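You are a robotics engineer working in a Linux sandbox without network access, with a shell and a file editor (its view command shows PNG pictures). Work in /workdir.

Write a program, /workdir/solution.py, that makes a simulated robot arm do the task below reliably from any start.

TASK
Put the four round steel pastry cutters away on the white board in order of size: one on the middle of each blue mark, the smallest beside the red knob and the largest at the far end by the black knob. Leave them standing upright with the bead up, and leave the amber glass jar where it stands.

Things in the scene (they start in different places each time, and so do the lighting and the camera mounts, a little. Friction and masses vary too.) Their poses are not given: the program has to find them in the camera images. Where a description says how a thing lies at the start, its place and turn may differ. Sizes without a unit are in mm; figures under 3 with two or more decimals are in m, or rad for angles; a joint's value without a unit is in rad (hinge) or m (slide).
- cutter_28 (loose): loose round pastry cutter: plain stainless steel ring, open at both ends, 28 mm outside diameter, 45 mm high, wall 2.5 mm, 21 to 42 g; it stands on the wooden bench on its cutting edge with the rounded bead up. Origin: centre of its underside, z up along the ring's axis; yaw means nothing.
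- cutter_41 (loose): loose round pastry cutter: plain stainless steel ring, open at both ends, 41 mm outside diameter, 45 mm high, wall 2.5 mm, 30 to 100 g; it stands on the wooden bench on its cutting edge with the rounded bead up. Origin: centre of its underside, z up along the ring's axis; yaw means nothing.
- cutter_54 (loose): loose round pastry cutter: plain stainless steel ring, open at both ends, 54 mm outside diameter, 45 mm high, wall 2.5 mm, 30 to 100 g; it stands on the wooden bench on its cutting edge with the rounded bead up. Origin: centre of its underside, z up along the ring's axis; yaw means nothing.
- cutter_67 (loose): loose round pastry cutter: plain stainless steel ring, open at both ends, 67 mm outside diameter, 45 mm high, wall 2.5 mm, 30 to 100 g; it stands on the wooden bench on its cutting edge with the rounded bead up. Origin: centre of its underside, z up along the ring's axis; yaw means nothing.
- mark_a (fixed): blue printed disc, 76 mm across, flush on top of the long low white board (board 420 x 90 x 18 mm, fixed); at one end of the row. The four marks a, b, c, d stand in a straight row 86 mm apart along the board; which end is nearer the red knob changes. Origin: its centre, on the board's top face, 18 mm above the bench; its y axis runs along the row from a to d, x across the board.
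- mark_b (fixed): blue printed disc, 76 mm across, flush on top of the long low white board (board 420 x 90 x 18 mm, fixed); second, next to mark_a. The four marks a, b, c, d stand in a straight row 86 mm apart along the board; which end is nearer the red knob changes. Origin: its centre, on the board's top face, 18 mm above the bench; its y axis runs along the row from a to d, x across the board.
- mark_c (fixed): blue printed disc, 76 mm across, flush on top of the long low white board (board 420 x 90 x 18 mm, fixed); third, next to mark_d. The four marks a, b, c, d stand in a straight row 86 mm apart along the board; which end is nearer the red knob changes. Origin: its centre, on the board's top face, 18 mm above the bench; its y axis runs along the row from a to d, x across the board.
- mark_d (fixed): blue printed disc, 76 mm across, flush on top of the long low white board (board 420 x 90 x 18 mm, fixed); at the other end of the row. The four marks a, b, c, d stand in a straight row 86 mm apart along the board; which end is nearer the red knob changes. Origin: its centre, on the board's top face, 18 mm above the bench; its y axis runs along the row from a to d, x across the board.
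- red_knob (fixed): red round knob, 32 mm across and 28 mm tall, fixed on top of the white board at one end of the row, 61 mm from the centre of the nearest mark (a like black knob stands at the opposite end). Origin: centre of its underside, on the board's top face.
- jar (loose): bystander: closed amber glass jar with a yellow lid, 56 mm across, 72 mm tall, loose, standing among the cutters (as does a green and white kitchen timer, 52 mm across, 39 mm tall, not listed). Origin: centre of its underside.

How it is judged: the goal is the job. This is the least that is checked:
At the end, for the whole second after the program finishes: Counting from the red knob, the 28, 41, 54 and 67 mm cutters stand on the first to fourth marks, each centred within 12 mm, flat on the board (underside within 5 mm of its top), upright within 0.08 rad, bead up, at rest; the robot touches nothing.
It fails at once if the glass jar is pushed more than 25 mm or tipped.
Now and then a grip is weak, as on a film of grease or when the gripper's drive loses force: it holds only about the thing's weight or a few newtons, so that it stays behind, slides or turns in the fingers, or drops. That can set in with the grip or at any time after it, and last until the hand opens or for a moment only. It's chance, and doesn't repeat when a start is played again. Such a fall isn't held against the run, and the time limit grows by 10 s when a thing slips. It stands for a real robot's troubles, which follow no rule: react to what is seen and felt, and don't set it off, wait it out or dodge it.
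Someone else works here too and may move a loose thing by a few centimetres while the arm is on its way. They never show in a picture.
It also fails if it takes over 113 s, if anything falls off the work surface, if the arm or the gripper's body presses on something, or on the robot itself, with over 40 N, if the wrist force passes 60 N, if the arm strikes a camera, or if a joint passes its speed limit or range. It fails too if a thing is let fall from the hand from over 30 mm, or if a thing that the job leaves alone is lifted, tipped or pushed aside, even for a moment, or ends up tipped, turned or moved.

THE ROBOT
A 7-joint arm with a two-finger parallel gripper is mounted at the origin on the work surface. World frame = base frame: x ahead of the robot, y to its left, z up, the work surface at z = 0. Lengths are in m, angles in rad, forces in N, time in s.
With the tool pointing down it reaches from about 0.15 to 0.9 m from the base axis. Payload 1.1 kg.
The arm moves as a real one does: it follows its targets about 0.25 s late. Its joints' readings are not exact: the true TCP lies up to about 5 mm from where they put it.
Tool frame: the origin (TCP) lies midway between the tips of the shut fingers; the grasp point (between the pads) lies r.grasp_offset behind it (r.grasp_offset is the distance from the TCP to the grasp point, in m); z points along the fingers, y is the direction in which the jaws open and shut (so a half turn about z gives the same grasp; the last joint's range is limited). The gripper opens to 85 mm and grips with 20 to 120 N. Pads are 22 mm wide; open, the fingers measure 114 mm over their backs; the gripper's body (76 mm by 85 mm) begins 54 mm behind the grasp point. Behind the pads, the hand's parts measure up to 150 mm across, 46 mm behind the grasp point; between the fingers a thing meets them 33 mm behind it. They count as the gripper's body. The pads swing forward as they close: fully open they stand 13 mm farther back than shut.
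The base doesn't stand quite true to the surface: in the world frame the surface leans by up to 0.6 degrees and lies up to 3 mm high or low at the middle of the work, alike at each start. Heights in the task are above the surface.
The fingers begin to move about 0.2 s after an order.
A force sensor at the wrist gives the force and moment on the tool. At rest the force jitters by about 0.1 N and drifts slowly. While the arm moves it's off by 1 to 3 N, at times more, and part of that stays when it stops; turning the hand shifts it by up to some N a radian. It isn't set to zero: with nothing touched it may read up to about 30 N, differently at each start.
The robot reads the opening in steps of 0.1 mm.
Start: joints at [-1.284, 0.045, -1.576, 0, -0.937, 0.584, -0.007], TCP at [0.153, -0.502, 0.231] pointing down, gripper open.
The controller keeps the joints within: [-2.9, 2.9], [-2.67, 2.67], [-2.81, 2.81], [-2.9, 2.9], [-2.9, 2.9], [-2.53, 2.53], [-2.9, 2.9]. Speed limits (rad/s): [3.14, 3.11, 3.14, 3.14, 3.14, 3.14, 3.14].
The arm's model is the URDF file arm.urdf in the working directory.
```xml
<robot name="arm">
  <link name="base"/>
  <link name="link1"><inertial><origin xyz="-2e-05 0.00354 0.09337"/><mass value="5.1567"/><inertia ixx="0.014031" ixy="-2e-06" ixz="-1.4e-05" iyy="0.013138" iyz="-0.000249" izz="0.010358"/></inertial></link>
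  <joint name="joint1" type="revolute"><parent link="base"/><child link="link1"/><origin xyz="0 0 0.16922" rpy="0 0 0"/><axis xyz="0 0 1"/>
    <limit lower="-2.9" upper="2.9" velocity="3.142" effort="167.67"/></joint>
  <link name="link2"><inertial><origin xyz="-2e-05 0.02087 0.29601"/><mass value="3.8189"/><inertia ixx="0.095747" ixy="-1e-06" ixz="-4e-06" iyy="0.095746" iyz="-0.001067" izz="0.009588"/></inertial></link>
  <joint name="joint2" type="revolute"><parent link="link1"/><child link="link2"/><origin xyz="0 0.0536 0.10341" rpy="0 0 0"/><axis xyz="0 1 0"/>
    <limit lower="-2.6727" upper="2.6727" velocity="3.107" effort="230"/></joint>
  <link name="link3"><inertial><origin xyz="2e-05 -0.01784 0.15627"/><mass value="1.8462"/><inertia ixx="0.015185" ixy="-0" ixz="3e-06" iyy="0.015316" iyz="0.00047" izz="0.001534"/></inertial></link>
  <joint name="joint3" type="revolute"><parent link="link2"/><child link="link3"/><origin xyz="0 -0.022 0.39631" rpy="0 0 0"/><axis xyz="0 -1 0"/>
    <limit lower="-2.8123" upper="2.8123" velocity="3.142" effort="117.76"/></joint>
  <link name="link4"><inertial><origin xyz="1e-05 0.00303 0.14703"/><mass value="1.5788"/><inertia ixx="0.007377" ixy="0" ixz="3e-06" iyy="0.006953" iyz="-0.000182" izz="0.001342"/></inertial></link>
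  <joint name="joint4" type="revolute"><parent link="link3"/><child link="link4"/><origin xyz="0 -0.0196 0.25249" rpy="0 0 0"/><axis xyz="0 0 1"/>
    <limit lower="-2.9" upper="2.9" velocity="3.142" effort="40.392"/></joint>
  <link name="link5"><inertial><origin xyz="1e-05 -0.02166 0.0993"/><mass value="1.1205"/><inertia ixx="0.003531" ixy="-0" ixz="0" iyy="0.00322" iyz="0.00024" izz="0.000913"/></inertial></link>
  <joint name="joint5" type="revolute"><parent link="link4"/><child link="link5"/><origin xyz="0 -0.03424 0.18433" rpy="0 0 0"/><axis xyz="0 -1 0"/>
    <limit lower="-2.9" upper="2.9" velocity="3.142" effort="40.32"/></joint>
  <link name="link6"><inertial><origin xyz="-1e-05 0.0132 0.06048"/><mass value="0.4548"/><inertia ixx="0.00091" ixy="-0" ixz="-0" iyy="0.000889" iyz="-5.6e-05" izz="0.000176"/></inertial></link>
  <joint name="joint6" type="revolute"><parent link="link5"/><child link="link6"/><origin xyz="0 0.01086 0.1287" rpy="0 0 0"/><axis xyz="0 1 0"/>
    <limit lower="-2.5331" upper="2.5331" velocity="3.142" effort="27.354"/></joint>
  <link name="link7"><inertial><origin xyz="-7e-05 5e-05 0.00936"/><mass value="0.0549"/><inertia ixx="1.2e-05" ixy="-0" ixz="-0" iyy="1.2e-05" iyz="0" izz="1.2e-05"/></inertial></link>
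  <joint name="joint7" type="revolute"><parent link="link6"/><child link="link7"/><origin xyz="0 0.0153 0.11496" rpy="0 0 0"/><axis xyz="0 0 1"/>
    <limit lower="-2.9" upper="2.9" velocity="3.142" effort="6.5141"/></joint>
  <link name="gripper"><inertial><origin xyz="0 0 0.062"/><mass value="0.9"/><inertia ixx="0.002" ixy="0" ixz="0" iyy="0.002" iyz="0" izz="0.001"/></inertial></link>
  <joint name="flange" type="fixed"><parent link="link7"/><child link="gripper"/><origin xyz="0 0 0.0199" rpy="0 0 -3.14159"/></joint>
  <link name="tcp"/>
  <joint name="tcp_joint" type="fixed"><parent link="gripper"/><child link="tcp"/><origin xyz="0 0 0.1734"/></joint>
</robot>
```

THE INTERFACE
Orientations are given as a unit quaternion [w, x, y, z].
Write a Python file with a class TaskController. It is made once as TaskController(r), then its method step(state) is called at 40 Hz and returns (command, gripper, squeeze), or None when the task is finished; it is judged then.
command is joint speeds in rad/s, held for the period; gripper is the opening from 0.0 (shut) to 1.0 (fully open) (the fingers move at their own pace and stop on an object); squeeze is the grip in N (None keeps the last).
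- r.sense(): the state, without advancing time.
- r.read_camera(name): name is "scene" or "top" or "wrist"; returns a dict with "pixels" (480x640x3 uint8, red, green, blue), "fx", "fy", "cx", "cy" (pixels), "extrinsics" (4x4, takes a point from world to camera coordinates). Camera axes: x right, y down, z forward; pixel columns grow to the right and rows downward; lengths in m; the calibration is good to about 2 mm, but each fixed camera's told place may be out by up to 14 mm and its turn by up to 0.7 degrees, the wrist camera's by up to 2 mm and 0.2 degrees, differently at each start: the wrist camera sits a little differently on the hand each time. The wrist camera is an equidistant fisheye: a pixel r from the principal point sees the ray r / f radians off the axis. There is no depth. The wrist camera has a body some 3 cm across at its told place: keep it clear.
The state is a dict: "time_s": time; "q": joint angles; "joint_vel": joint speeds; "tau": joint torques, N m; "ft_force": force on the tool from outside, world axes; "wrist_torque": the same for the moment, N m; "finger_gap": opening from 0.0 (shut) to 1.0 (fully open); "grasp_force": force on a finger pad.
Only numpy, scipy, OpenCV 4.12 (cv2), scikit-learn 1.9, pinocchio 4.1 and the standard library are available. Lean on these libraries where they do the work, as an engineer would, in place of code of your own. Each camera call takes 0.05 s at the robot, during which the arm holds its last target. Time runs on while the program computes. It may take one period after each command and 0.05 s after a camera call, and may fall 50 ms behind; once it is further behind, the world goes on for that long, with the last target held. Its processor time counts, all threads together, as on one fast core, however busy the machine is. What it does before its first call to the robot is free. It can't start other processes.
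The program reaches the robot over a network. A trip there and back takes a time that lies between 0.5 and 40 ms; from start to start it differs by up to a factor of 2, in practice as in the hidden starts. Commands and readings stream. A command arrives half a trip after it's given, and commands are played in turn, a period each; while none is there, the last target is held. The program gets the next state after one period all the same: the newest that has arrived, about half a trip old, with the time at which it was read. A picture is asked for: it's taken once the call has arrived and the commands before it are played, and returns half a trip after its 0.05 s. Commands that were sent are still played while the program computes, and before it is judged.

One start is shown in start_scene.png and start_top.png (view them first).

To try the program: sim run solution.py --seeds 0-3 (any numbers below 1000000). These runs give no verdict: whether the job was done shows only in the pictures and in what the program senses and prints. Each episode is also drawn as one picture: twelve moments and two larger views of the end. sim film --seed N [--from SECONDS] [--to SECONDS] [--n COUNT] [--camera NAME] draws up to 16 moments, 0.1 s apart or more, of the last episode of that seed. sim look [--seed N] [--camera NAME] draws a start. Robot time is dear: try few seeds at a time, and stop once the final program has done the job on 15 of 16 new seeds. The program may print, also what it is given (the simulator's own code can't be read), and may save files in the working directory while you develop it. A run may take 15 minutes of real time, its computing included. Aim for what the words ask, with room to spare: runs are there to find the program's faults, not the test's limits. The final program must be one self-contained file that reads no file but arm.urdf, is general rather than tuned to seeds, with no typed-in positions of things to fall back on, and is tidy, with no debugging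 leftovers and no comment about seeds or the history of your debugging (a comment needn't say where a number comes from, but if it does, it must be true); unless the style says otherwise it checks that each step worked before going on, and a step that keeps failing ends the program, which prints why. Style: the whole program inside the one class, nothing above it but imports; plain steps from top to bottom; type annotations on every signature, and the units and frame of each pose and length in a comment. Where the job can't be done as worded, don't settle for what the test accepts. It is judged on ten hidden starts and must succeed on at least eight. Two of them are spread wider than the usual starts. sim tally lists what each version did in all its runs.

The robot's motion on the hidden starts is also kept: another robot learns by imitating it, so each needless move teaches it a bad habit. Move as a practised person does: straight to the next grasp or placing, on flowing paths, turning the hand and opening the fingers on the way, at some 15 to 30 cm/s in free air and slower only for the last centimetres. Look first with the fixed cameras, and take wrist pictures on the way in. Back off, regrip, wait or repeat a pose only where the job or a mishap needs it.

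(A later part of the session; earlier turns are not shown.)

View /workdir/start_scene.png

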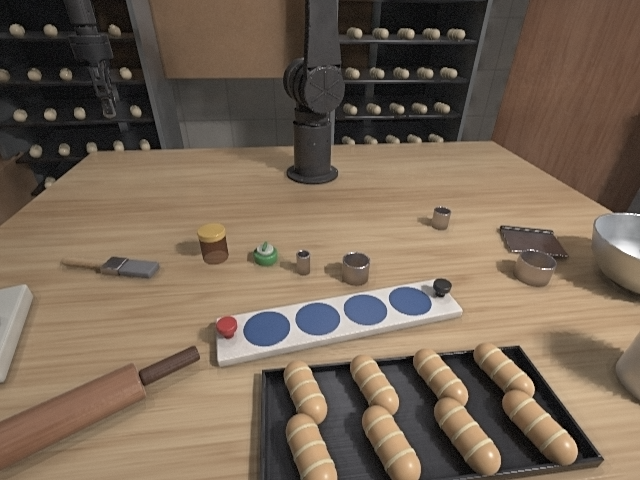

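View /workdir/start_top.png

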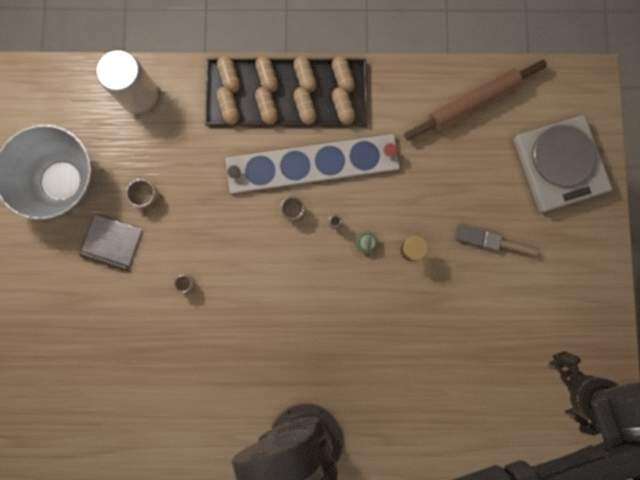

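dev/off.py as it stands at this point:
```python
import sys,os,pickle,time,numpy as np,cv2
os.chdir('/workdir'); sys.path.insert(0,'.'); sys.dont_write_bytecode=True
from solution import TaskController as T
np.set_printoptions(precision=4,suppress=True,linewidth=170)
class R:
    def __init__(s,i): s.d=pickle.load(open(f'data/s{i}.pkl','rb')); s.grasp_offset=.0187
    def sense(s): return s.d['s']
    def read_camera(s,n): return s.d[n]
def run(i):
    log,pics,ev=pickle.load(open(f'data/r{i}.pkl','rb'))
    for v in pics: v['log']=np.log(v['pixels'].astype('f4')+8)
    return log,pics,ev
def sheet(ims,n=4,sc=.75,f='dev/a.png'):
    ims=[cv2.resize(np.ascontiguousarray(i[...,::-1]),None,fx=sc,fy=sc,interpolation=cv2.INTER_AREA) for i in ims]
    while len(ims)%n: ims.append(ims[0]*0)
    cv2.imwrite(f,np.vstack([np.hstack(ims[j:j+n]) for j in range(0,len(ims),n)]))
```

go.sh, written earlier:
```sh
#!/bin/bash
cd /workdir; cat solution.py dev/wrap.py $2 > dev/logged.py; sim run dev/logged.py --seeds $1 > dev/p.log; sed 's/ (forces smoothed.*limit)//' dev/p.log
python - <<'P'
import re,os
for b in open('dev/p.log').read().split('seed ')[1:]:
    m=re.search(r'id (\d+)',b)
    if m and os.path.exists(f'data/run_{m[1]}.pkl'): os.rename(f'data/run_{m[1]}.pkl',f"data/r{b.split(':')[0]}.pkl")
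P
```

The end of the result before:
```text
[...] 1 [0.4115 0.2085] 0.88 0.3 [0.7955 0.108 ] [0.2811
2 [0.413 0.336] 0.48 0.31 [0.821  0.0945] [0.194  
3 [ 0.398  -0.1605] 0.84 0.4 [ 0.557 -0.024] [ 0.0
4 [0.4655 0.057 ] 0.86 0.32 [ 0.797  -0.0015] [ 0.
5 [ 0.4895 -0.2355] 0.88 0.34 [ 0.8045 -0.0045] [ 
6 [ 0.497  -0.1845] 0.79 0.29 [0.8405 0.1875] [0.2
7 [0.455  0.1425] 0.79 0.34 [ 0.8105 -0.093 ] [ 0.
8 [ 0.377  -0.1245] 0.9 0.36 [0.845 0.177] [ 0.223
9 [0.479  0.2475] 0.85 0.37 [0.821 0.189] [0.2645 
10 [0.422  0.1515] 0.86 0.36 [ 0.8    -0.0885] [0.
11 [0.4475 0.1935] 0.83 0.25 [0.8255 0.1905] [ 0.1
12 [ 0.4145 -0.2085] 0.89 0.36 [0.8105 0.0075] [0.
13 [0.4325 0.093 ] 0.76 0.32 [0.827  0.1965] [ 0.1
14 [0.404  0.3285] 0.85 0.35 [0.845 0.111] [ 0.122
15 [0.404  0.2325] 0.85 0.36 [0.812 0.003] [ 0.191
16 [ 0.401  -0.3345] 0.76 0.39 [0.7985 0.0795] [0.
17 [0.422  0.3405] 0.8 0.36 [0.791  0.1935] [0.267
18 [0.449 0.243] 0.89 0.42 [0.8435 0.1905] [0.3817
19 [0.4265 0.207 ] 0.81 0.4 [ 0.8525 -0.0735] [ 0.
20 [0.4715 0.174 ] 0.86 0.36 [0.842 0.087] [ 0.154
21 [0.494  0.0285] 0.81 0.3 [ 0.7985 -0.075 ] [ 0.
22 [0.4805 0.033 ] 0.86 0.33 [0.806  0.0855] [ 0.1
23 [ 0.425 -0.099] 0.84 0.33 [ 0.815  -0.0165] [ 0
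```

```bash
cd /workdir; time dev/go.sh 0-1; cd dev; python - <<'E'
from off import *
log,pics,ev=run(0); print('\n'.join(ev)); sheet([p['pixels'] for p in pics],5,.6)
E
```

View /workdir/dev/a.png

```text
seed 0: ran (35.15 s, 0.28 s of it while the program computed)
  peaks: {'wrist_N': 30.22, 'joint_speed': 0.22}
  printed:
    id 781323
      t=4.6 carry2
    Mishap with the 54 mm cutter: it slipped from the fingers
      t=20.0 carry0
    Mishap with the 28 mm cutter: it slipped from the fingers
    All four cutters stand on their marks.
    off mm [0.8 0.3 1.  2.1]
seed 1: ran (26.32 s, 0.31 s of it while the program computed)
  peaks: {'wrist_N': 30.94, 'joint_speed': 0.2}
  printed:
    id 220768
    All four cutters stand on their marks.
    off mm [1.  2.1 0.4 2.3]
seed 0 drawn, picture: /workdir/pics/film_27_0.png
seed 1 drawn, picture: /workdir/pics/film_27_1.png
2 run
0.00 reach2
2.48 board [ 0.6324  0.0453  0.0184 -1.5159] True
2.48 look reach2 {2: [0.45, -0.0468, -0.0009], 5: [0.499, -0.137, 0.0]} 0.029
3.03 look reach2 {2: [0.4494, -0.0465, -0.0007], 5: [0.497, -0.139, 0.0]} 0.017
3.67 grip2
4.07 carry2
4.62 MISHAP it slipped from the fingers
4.62 recover2
5.89 look recover2 {2: [0.4464, -0.048, -0.0011], 5: [0.497, -0.139, 0.0]} 0.013
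5.89 reach2
6.07 look reach2 {2: [0.4464, -0.048, -0.001], 5: [0.497, -0.139, 0.0]} 0.015
6.62 look reach2 {2: [0.4464, -0.0483, -0.0007], 5: [0.497, -0.139, 0.0]} 0.018
7.24 grip2
7.64 carry2
8.87 set_down2
8.87 board [ 0.6308  0.0469  0.0188 -1.5162] True
9.42 touch_down2
10.04 let_go2
10.69 look let_go2 {2: [0.6347, 0.0038, 0.0187]} 0.012
10.69 reach1
11.80 look reach1 {1: [0.4529, 0.1586, -0.0022]} 0.018
12.35 look reach1 {1: [0.4526, 0.1574, -0.001]} 0.023
12.95 grip1
13.35 carry1
14.60 set_down1
14.60 board [ 0.6299  0.0469  0.0183 -1.5173] True
15.32 touch_down1
15.88 let_go1
16.52 look let_go1 {1: [0.6295, 0.0903, 0.019], 2: [0.634, 0.0035, 0.0196]} 0.014
16.52 reach0
17.81 look reach0 {0: [0.3744, 0.2092, 0.0011]} 0.017
18.33 look reach0 {0: [0.3729, 0.2098, -0.0014]} 0.015
18.98 grip0
19.38 carry0
19.96 MISHAP it slipped from the fingers
19.96 recover0
21.01 look recover0 {0: [0.369, 0.2086, -0.0018]} 0.018
21.01 reach0
21.13 look reach0 {0: [0.369, 0.2086, -0.0017]} 0.015
21.68 look reach0 {0: [0.3689, 0.2082, -0.0013]} 0.015
22.32 grip0
22.72 carry0
24.22 set_down0
24.22 board [ 0.6291  0.047   0.0171 -1.5209] True
24.94 touch_down0
25.42 let_go0
26.04 look let_go0 {0: [0.6249, 0.1766, 0.0196], 1: [0.6288, 0.0904, 0.0204]} 0.021
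26.04 reach3
27.29 look reach3 {3: [0.4065, 0.3476, -0.0027]} 0.010
27.87 look reach3 {3: [0.4061, 0.3467, -0.0021]} 0.009
28.49 grip3
28.89 carry3
31.19 set_down3
31.19 board [ 0.6311  0.0472  0.0186 -1.5188] True
31.93 touch_down3
32.45 let_go3
33.10 look let_go3 {3: [0.6387, -0.0797, 0.0198], 5: [0.493, -0.133, 0.0]} 0.020

real	1m7.333s
user	0m0.053s
sys	0m0.017s
```

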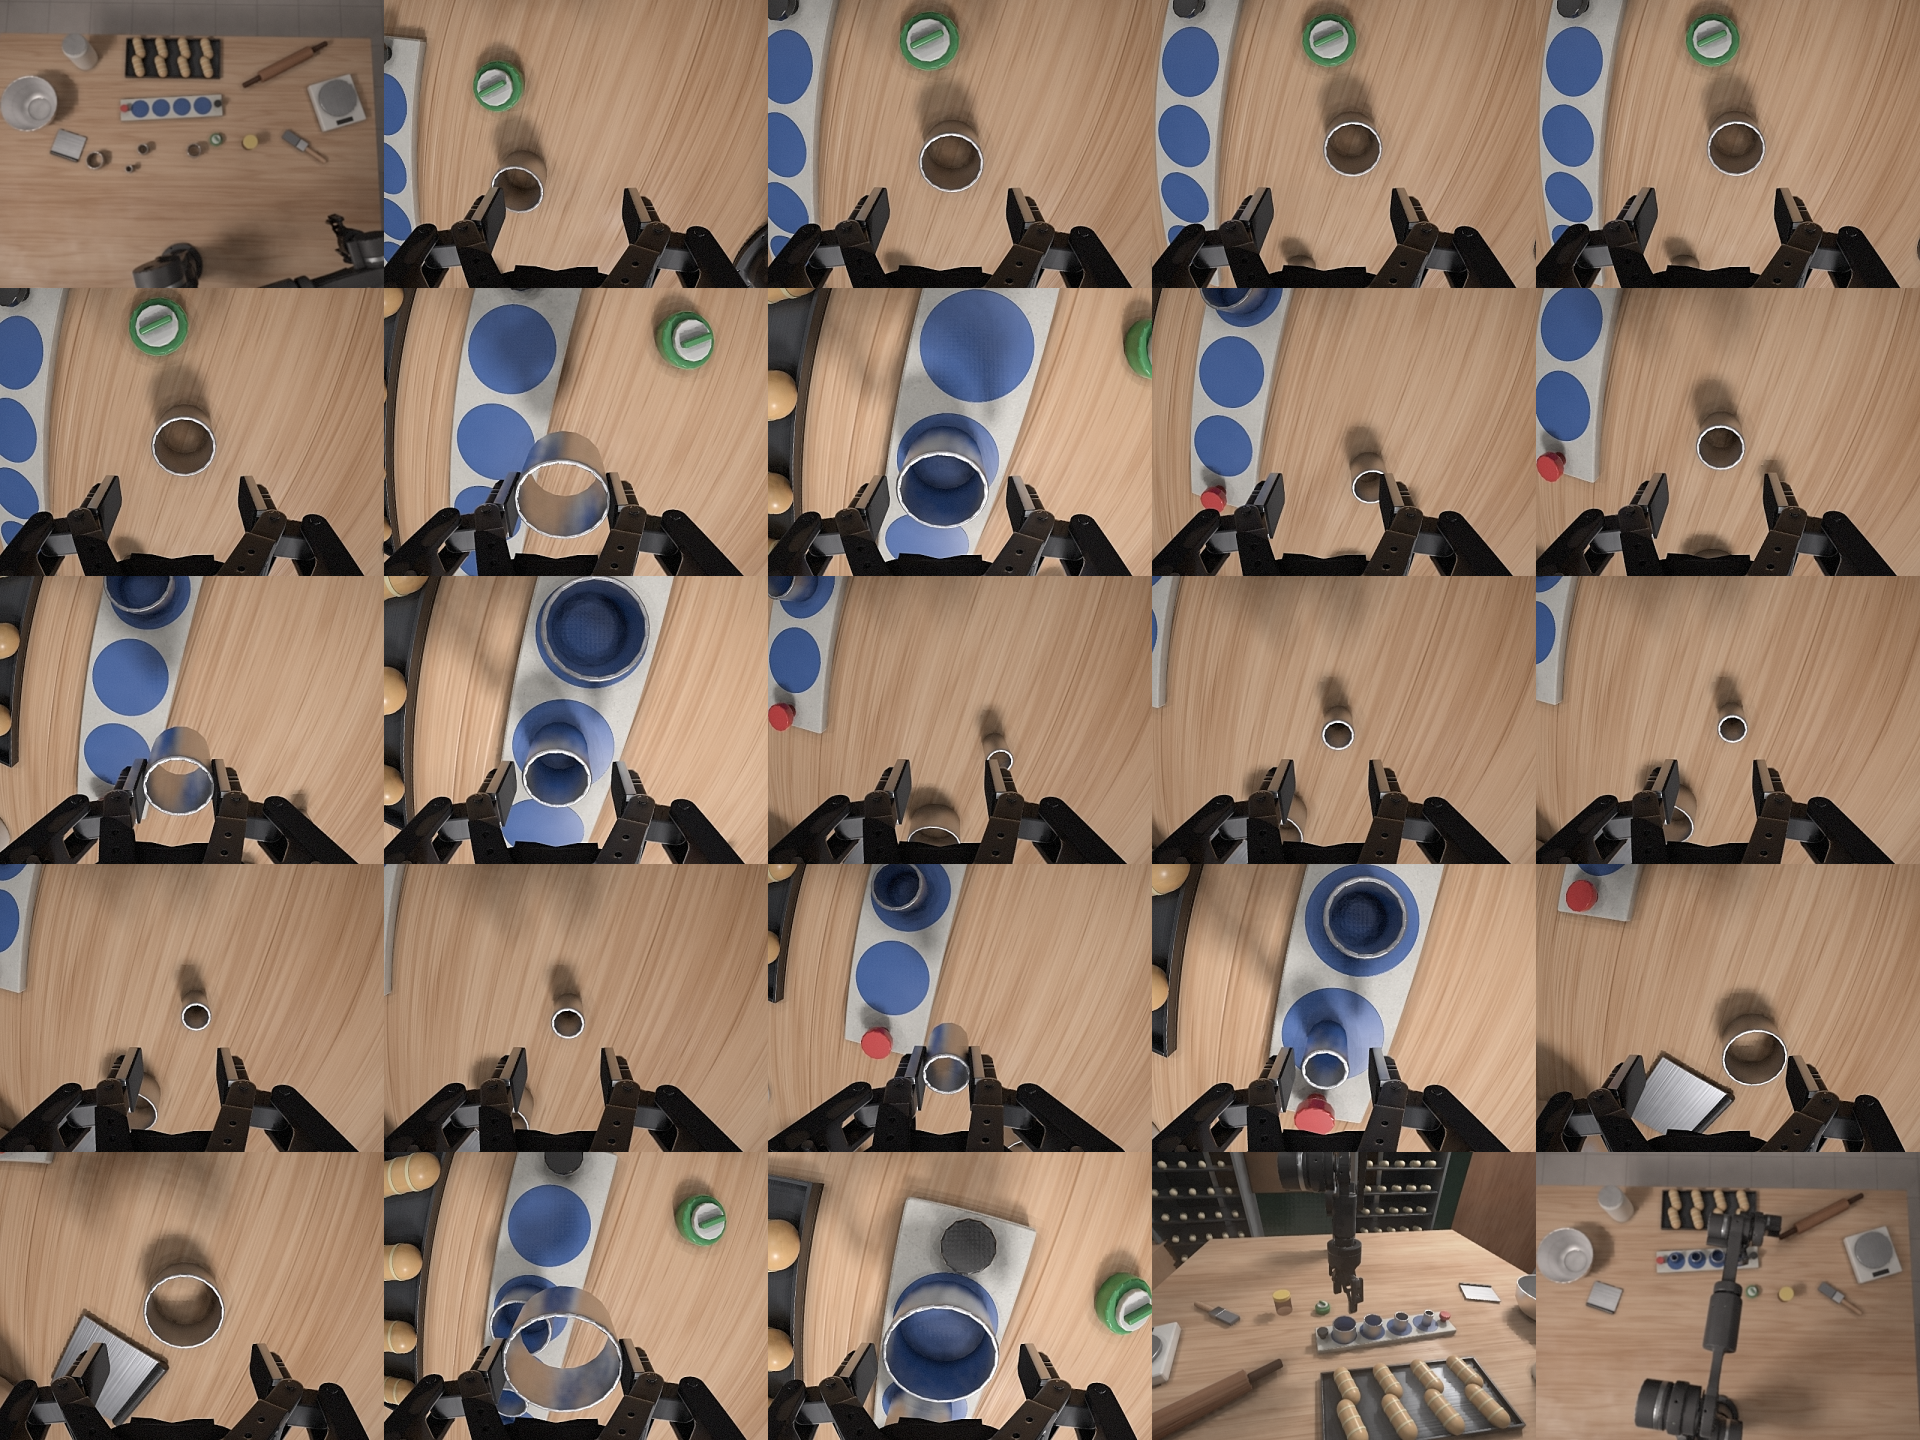

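```bash
cd /workdir/dev; cat >> off.py <<'E'
def trace(log,a,b,k=1):
    f0=log[0][0]['ft_force']
    for st,p,x,ph,op in [l for l in log if a<=l[0]['time_s']<=b][::k]:
        print(f"{st['time_s']:.2f} {ph:12s} zc {p[2]*1e3:.1f} z {x[2]*1e3:.1f} dxy {((x-p[:3])[:2]*1e3).round(1)} F {(st['ft_force']-f0).round(1)} gap {st['finger_gap']*85:.1f} gf {st['grasp_force']:.1f}")
E
python - <<'E'
from off import *
log,pics,ev=run(0); trace(log,3.3,4.8,2);print(); trace(log,7.3,8.0,2); print(); trace(log,9.4,10.6);print(); trace(log,19.2,20,2)
for s in (0,1):
  log=run(s)[0]; d={}
  for l in log: d[l[3]]=max(d.get(l[3],0),round(float(np.linalg.norm(l[0]['ft_force']-log[0][0]['ft_force']))))
  print(d)
E
```

```text
3.32 reach2       zc 42.9 z 65.3 dxy [ 0.6 -0.7] F [ 0.3 -0.7 -0.1] gap 72.0 gf 0.0
3.37 reach2       zc 37.9 z 62.0 dxy [ 1.1 -0.6] F [-0.1 -0.5  0.1] gap 72.0 gf 0.0
3.42 reach2       zc 32.9 z 58.2 dxy [ 1.4 -0.4] F [-0.6 -0.1  0.5] gap 72.0 gf 0.0
3.47 reach2       zc 27.9 z 53.9 dxy [ 1.4 -0.4] F [-0.1  0.1  0.1] gap 72.0 gf 0.0
3.52 reach2       zc 22.9 z 49.3 dxy [ 1.3 -0.3] F [ 0.3  0.4 -0.4] gap 72.0 gf 0.0
3.57 reach2       zc 19.2 z 44.5 dxy [ 1.2 -0.2] F [ 0.  -0.7 -0. ] gap 72.0 gf 0.0
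3.62 reach2       zc 18.0 z 39.5 dxy [ 1.  -0.2] F [-0.3 -0.1 -0.6] gap 72.0 gf 0.0
3.67 grip2        zc 18.0 z 34.6 dxy [ 0.9 -0.1] F [-0.2 -0.  -0.3] gap 72.0 gf 0.0
3.72 grip2        zc 18.0 z 30.0 dxy [ 0.6 -0.1] F [-0.2 -0.2 -0.3] gap 72.0 gf 0.0
3.77 grip2        zc 18.0 z 26.3 dxy [ 0.3 -0. ] F [ 0.  -0.2 -0.2] gap 72.0 gf 0.0
3.82 grip2        zc 18.0 z 23.5 dxy [ 0. -0.] F [ 0.4  0.  -0.4] gap 72.0 gf 0.0
3.87 grip2        zc 18.0 z 21.8 dxy [ 0.1 -0. ] F [ 0.1  0.1 -0.4] gap 72.0 gf 0.0
3.92 grip2        zc 18.0 z 20.7 dxy [ 0.3 -0. ] F [ 0.   0.1 -0.6] gap 66.3 gf 0.0
3.97 grip2        zc 18.0 z 20.1 dxy [ 0.6 -0. ] F [-0.1  0.1 -0.2] gap 59.2 gf 0.0
4.02 grip2        zc 18.0 z 20.1 dxy [ 1.1 -0.1] F [-2.1  0.2 20.9] gap 53.2 gf 38.6
4.07 carry2       zc 18.0 z 20.1 dxy [ 1.2 -0.1] F [-3.7  0.6 28.1] gap 53.2 gf 38.9
4.12 carry2       zc 18.7 z 20.1 dxy [ 1.2 -0.1] F [-3.8  0.5 27.5] gap 53.2 gf 38.9
4.17 carry2       zc 21.3 z 20.1 dxy [ 1.2 -0.1] F [-3.9  0.5 27.5] gap 53.2 gf 38.9
4.22 carry2       zc 26.5 z 19.6 dxy [ 1.2 -0.1] F [ 0.8 -0.2  0.8] gap 51.7 gf 30.7
4.27 carry2       zc 34.3 z 19.5 dxy [ 1.2 -0.1] F [ 0.2  0.1 -0.1] gap 52.0 gf 15.7
4.32 carry2       zc 44.1 z 19.5 dxy [ 1.2 -0.1] F [ 0.2  0.1 -0.1] gap 52.3 gf 3.0
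4.37 carry2       zc 54.9 z 19.9 dxy [ 1.1 -0.1] F [ 0.8  0.1 -0.8] gap 52.4 gf 1.3
4.42 carry2       zc 65.1 z 21.9 dxy [-1.1  0.1] F [-0.5  0.3 -1.2] gap 52.4 gf 1.2
4.47 carry2       zc 73.8 z 26.6 dxy [-4.3  0. ] F [-0.6  0.7 -1.9] gap 52.4 gf 1.2
4.52 carry2       zc 79.9 z 33.9 dxy [-7.4 -0.8] F [-0.4  0.1 -1.3] gap 52.4 gf 0.7
4.57 carry2       zc 83.3 z 43.1 dxy [-11.5  -2.3] F [ 0.2  0.3 -0.8] gap 51.9 gf 0.0
4.62 recover2     zc 84.1 z 52.7 dxy [-13.2  -3.4] F [-0.1 -0.4  0.1] gap 46.4 gf 0.0
4.67 recover2     zc 84.1 z 61.7 dxy [-10.7  -3.2] F [-0.3 -1.   0.1] gap 38.7 gf 0.0
4.72 recover2     zc 84.1 z 69.3 dxy [-7.6 -2.7] F [-0.4 -0.4  0.7] gap 30.8 gf 0.0
4.77 recover2     zc 84.1 z 74.8 dxy [-4.3 -2.1] F [-0.3 -0.7  0.8] gap 22.9 gf 0.0

7.32 grip2        zc 18.0 z 27.9 dxy [0.4 0. ] F [ 0.2  0.3 -0.3] gap 72.0 gf 0.0
7.37 grip2        zc 18.0 z 24.7 dxy [0.1 0. ] F [ 0.1  0.2 -0.3] gap 72.0 gf 0.0
7.42 grip2        zc 18.0 z 22.5 dxy [0. 0.] F [-0.4  0.2 -0.2] gap 72.0 gf 0.0
7.47 grip2        zc 18.0 z 21.1 dxy [ 0.2 -0. ] F [-0.1  0.2 -0.5] gap 69.6 gf 0.0
7.52 grip2        zc 18.0 z 20.3 dxy [ 0.4 -0. ] F [ 0.1  0.1 -0.2] gap 62.7 gf 0.0
7.57 grip2        zc 18.0 z 19.9 dxy [ 0.7 -0. ] F [ 0.1  0.2 -0.1] gap 55.5 gf 0.0
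7.62 grip2        zc 18.0 z 19.9 dxy [ 1.2 -0.2] F [-2.1  1.3 25.6] gap 51.6 gf 43.4
7.67 carry2       zc 18.2 z 19.9 dxy [ 1.3 -0.2] F [-3.4  1.8 21.2] gap 51.6 gf 42.9
7.72 carry2       zc 19.7 z 19.9 dxy [ 1.3 -0.2] F [-3.3  1.8 21.3] gap 51.6 gf 42.9
7.77 carry2       zc 23.5 z 19.9 dxy [ 1.2 -0.2] F [-3.4  1.8 21.4] gap 51.6 gf 42.9
7.82 carry2       zc 30.0 z 19.9 dxy [ 1.2 -0.2] F [-3.4  1.9 21.4] gap 51.6 gf 42.9
7.87 carry2       zc 39.0 z 19.9 dxy [ 1.2 -0.2] F [-3.4  1.8 21.4] gap 51.6 gf 42.9
7.92 carry2       zc 49.4 z 20.0 dxy [ 1.3 -0.2] F [-0.9  1.3  4.3] gap 51.6 gf 41.0
7.97 carry2       zc 60.1 z 21.0 dxy [ 1.  -0.2] F [ 1.  -0.1 -0.9] gap 51.5 gf 41.7

9.42 touch_down2  zc 42.3 z 62.8 dxy [-0.8 -1.4] F [ 0.1 -0.  -0.2] gap 51.5 gf 41.7
9.44 touch_down2  zc 42.0 z 60.3 dxy [-0.1 -1.2] F [-0.1  0.4 -0.1] gap 51.5 gf 41.7
9.47 touch_down2  zc 41.7 z 57.9 dxy [ 0.5 -1.1] F [ 0.3 -0.3 -0.6] gap 51.5 gf 41.7
9.49 touch_down2  zc 41.4 z 55.8 dxy [ 1.  -0.9] F [-0.2  0.2 -0.5] gap 51.5 gf 41.7
9.52 touch_down2  zc 41.1 z 53.9 dxy [ 1.3 -0.8] F [-0.1  0.2 -1. ] gap 51.5 gf 41.7
9.54 touch_down2  zc 40.8 z 52.2 dxy [ 1.4 -0.7] F [ 0.3  0.1 -1.3] gap 51.5 gf 41.7
9.57 touch_down2  zc 40.5 z 50.6 dxy [ 1.4 -0.7] F [ 0.3 -0.2 -0.6] gap 51.5 gf 41.7
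9.59 touch_down2  zc 40.2 z 49.3 dxy [ 1.3 -0.6] F [ 0.5 -0.1 -0.4] gap 51.5 gf 41.7
9.62 touch_down2  zc 39.9 z 48.2 dxy [ 1.2 -0.5] F [ 0.5  0.  -0.4] gap 51.5 gf 41.7
9.64 touch_down2  zc 39.6 z 47.2 dxy [ 1.2 -0.5] F [ 0.5 -0.4 -0.4] gap 51.5 gf 41.7
9.67 touch_down2  zc 39.3 z 46.4 dxy [ 1.3 -0.4] F [-0.  -0.3 -0.3] gap 51.5 gf 41.7
9.69 touch_down2  zc 39.0 z 45.6 dxy [ 1.3 -0.4] F [ 0.1 -0.1 -0.6] gap 51.5 gf 41.7
9.72 touch_down2  zc 38.7 z 45.0 dxy [ 1.5 -0.3] F [-0.3 -0.1 -0.8] gap 51.5 gf 41.7
9.74 touch_down2  zc 38.4 z 44.4 dxy [ 1.6 -0.3] F [-0.1 -0.  -0.5] gap 51.5 gf 41.7
9.77 touch_down2  zc 38.1 z 43.9 dxy [ 1.8 -0.3] F [-0.1  0.2 -0.4] gap 51.5 gf 41.7
9.79 touch_down2  zc 37.8 z 43.5 dxy [ 2.  -0.3] F [-0.2  0.1 -0.5] gap 51.5 gf 41.7
9.82 touch_down2  zc 37.5 z 43.0 dxy [ 2.2 -0.3] F [ 0.1  0.  -0.6] gap 51.5 gf 41.7
9.84 touch_down2  zc 37.2 z 42.6 dxy [ 2.4 -0.2] F [ 0.   0.1 -0.2] gap 51.5 gf 41.7
9.87 touch_down2  zc 36.9 z 42.2 dxy [ 2.5 -0.2] F [ 0.1  0.  -0.4] gap 51.5 gf 41.7
9.89 touch_down2  zc 36.6 z 41.8 dxy [ 2.4 -0.2] F [-0.2 -0.  -0.5] gap 51.5 gf 41.7
9.92 touch_down2  zc 36.3 z 41.4 dxy [ 2.3 -0.2] F [-0.   0.2 -0.5] gap 51.5 gf 41.7
9.94 touch_down2  zc 36.0 z 40.9 dxy [ 2.1 -0.2] F [-0.1  0.2 -0.6] gap 51.5 gf 41.7
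9.97 touch_down2  zc 35.7 z 40.5 dxy [ 1.9 -0.2] F [-0.5  0.1 -0.7] gap 51.5 gf 41.7
9.99 touch_down2  zc 35.4 z 40.0 dxy [ 1.7 -0.2] F [-0.3  0.3 -0.6] gap 51.5 gf 41.7
10.02 touch_down2  zc 35.1 z 39.6 dxy [ 1.5 -0.2] F [-0.3  0.2 -0.7] gap 51.5 gf 41.7
10.04 let_go2      zc 35.2 z 39.5 dxy [ 1.5 -0.2] F [-0.7 -0.  12.5] gap 51.5 gf 43.1
10.07 let_go2      zc 35.9 z 39.5 dxy [ 1.5 -0.2] F [-1.2 -0.  16.7] gap 51.5 gf 43.7
10.09 let_go2      zc 37.1 z 39.5 dxy [ 1.5 -0.2] F [-1.6 -0.  18.4] gap 51.5 gf 43.9
10.12 let_go2      zc 38.4 z 39.5 dxy [ 1.6 -0.2] F [-1.6 -0.1 20.1] gap 51.5 gf 44.1
10.14 let_go2      zc 39.3 z 39.5 dxy [ 1.5 -0.2] F [-1.9 -0.  21.8] gap 51.5 gf 44.3
10.17 let_go2      zc 39.5 z 39.5 dxy [ 1.5 -0.2] F [-2.  -0.  23.4] gap 51.5 gf 44.5
10.19 let_go2      zc 39.5 z 39.5 dxy [ 1.5 -0.2] F [-1.6  0.  22.6] gap 51.5 gf 44.4
10.22 let_go2      zc 39.5 z 39.5 dxy [ 1.6 -0.2] F [-1.3 -0.1 20.1] gap 51.5 gf 44.1
10.24 let_go2      zc 39.5 z 39.5 dxy [ 1.5 -0.2] F [-0.7 -0.1 18.2] gap 51.5 gf 43.9
10.27 let_go2      zc 39.5 z 39.0 dxy [ 1.2 -0.2] F [-0.4  0.1 -1.5] gap 53.9 gf 0.0
10.29 let_go2      zc 39.5 z 38.8 dxy [ 0.8 -0.2] F [ 0.2 -0.3  1. ] gap 57.4 gf 0.0
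10.32 let_go2      zc 39.7 z 38.5 dxy [ 0.4 -0.2] F [-0.2 -0.2 -0.6] gap 60.9 gf 0.0
10.34 let_go2      zc 40.2 z 38.3 dxy [-0.  -0.2] F [-0.  -0.2  0.1] gap 64.5 gf 0.0
10.37 let_go2      zc 41.1 z 38.1 dxy [-0.4 -0.2] F [-0.1 -0.2 -0.4] gap 68.0 gf 0.0
10.39 let_go2      zc 42.5 z 38.1 dxy [-0.7 -0.2] F [-0.   0.1  0. ] gap 71.1 gf 0.0
10.42 let_go2      zc 44.6 z 38.0 dxy [-0.9 -0.2] F [-0.1  0.2  0.1] gap 71.8 gf 0.0
10.44 let_go2      zc 47.3 z 38.0 dxy [-1.1 -0.2] F [-0.   0.3  0.1] gap 72.0 gf 0.0
10.47 let_go2      zc 50.7 z 37.9 dxy [-1.3 -0.2] F [0.3 0.3 0.1] gap 72.0 gf 0.0
10.49 let_go2      zc 54.8 z 37.9 dxy [-1.6 -0.2] F [-0.  -0.1 -0.3] gap 72.0 gf 0.0
10.52 let_go2      zc 59.5 z 38.0 dxy [-1.9 -0.2] F [-0.1  0.  -0.2] gap 72.0 gf 0.0
10.54 let_go2      zc 64.7 z 38.2 dxy [-2.  -0.2] F [ 0.1 -0.  -0.2] gap 72.0 gf 0.0
10.57 let_go2      zc 70.3 z 38.6 dxy [-2.  -0.2] F [-0.2 -0.1 -0.2] gap 72.0 gf 0.0
10.59 let_go2      zc 76.3 z 39.2 dxy [-2.  -0.2] F [-0.1  0.1 -0.6] gap 72.0 gf 0.0

19.21 grip0        zc 20.2 z 23.4 dxy [0.1 0.1] F [-0.3  0.1 -0.1] gap 43.6 gf 0.0
19.26 grip0        zc 20.2 z 22.6 dxy [0.4 0.2] F [-0.4  0.1 -0.3] gap 36.5 gf 0.0
19.31 grip0        zc 20.2 z 22.1 dxy [0.6 0.3] F [ 0.1  0.1 -0.2] gap 29.1 gf 0.0
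19.36 grip0        zc 20.2 z 22.2 dxy [0.9 0.5] F [-2.4 -1.2 18.1] gap 26.6 gf 38.7
19.41 carry0       zc 20.4 z 22.2 dxy [0.9 0.5] F [-2.5 -1.1 18.2] gap 26.6 gf 38.6
19.46 carry0       zc 21.7 z 22.2 dxy [0.9 0.5] F [-2.8 -1.3 18.4] gap 26.6 gf 38.6
19.51 carry0       zc 25.1 z 22.1 dxy [1.  0.6] F [2.3 0.6 2.1] gap 25.7 gf 33.6
19.56 carry0       zc 31.1 z 21.9 dxy [1.2 0.7] F [-1.  -0.4  4.1] gap 25.6 gf 42.2
19.61 carry0       zc 39.7 z 21.9 dxy [1.2 0.7] F [-0.   0.2 -0.3] gap 26.4 gf 8.5
19.66 carry0       zc 50.6 z 21.9 dxy [1.2 0.7] F [ 0.2  0.4 -0.6] gap 26.6 gf 1.9
19.71 carry0       zc 63.0 z 22.9 dxy [0.7 0.4] F [ 0.4  0.2 -0.7] gap 26.6 gf 0.7
19.76 carry0       zc 75.6 z 25.8 dxy [-1.3 -0.7] F [-0.4 -0.2 -1. ] gap 26.6 gf 0.6
19.81 carry0       zc 87.4 z 31.5 dxy [-3.4 -1.4] F [-0.6 -0.4 -1.5] gap 26.6 gf 0.6
19.86 carry0       zc 97.4 z 40.0 dxy [-5.3 -1.1] F [-0.9 -0.8 -1.7] gap 26.6 gf 0.2
19.91 carry0       zc 104.8 z 50.5 dxy [-8.4  0.1] F [-0.5 -0.5 -0.5] gap 25.5 gf 0.0
19.96 recover0     zc 107.5 z 62.0 dxy [-10.    1.4] F [-0.1 -0.5  0.6] gap 19.3 gf 0.0
{'reach2': 3, 'grip2': 29, 'carry2': 28, 'recover2': 1, 'set_down2': 1, 'touch_down2': 1, 'let_go2': 23, 'reach1': 2, 'grip1': 23, 'carry1': 22, 'set_down1': 1, 'touch_down1': 2, 'let_go1': 19, 'reach0': 2, 'grip0': 20, 'carry0': 19, 'recover0': 1, 'set_down0': 1, 'touch_down0': 1, 'let_go0': 24, 'reach3': 2, 'grip3': 34, 'carry3': 31, 'set_down3': 2, 'touch_down3': 2, 'let_go3': 15}
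{'reach3': 2, 'grip3': 34, 'carry3': 31, 'set_down3': 2, 'touch_down3': 2, 'let_go3': 19, 'reach0': 2, 'grip0': 16, 'carry0': 16, 'set_down0': 2, 'touch_down0': 1, 'let_go0': 16, 'reach2': 2, 'grip2': 29, 'carry2': 25, 'set_down2': 2, 'touch_down2': 1, 'let_go2': 17, 'reach1': 2, 'grip1': 24, 'carry1': 21, 'set_down1': 2, 'touch_down1': 2, 'let_go1': 17}
```

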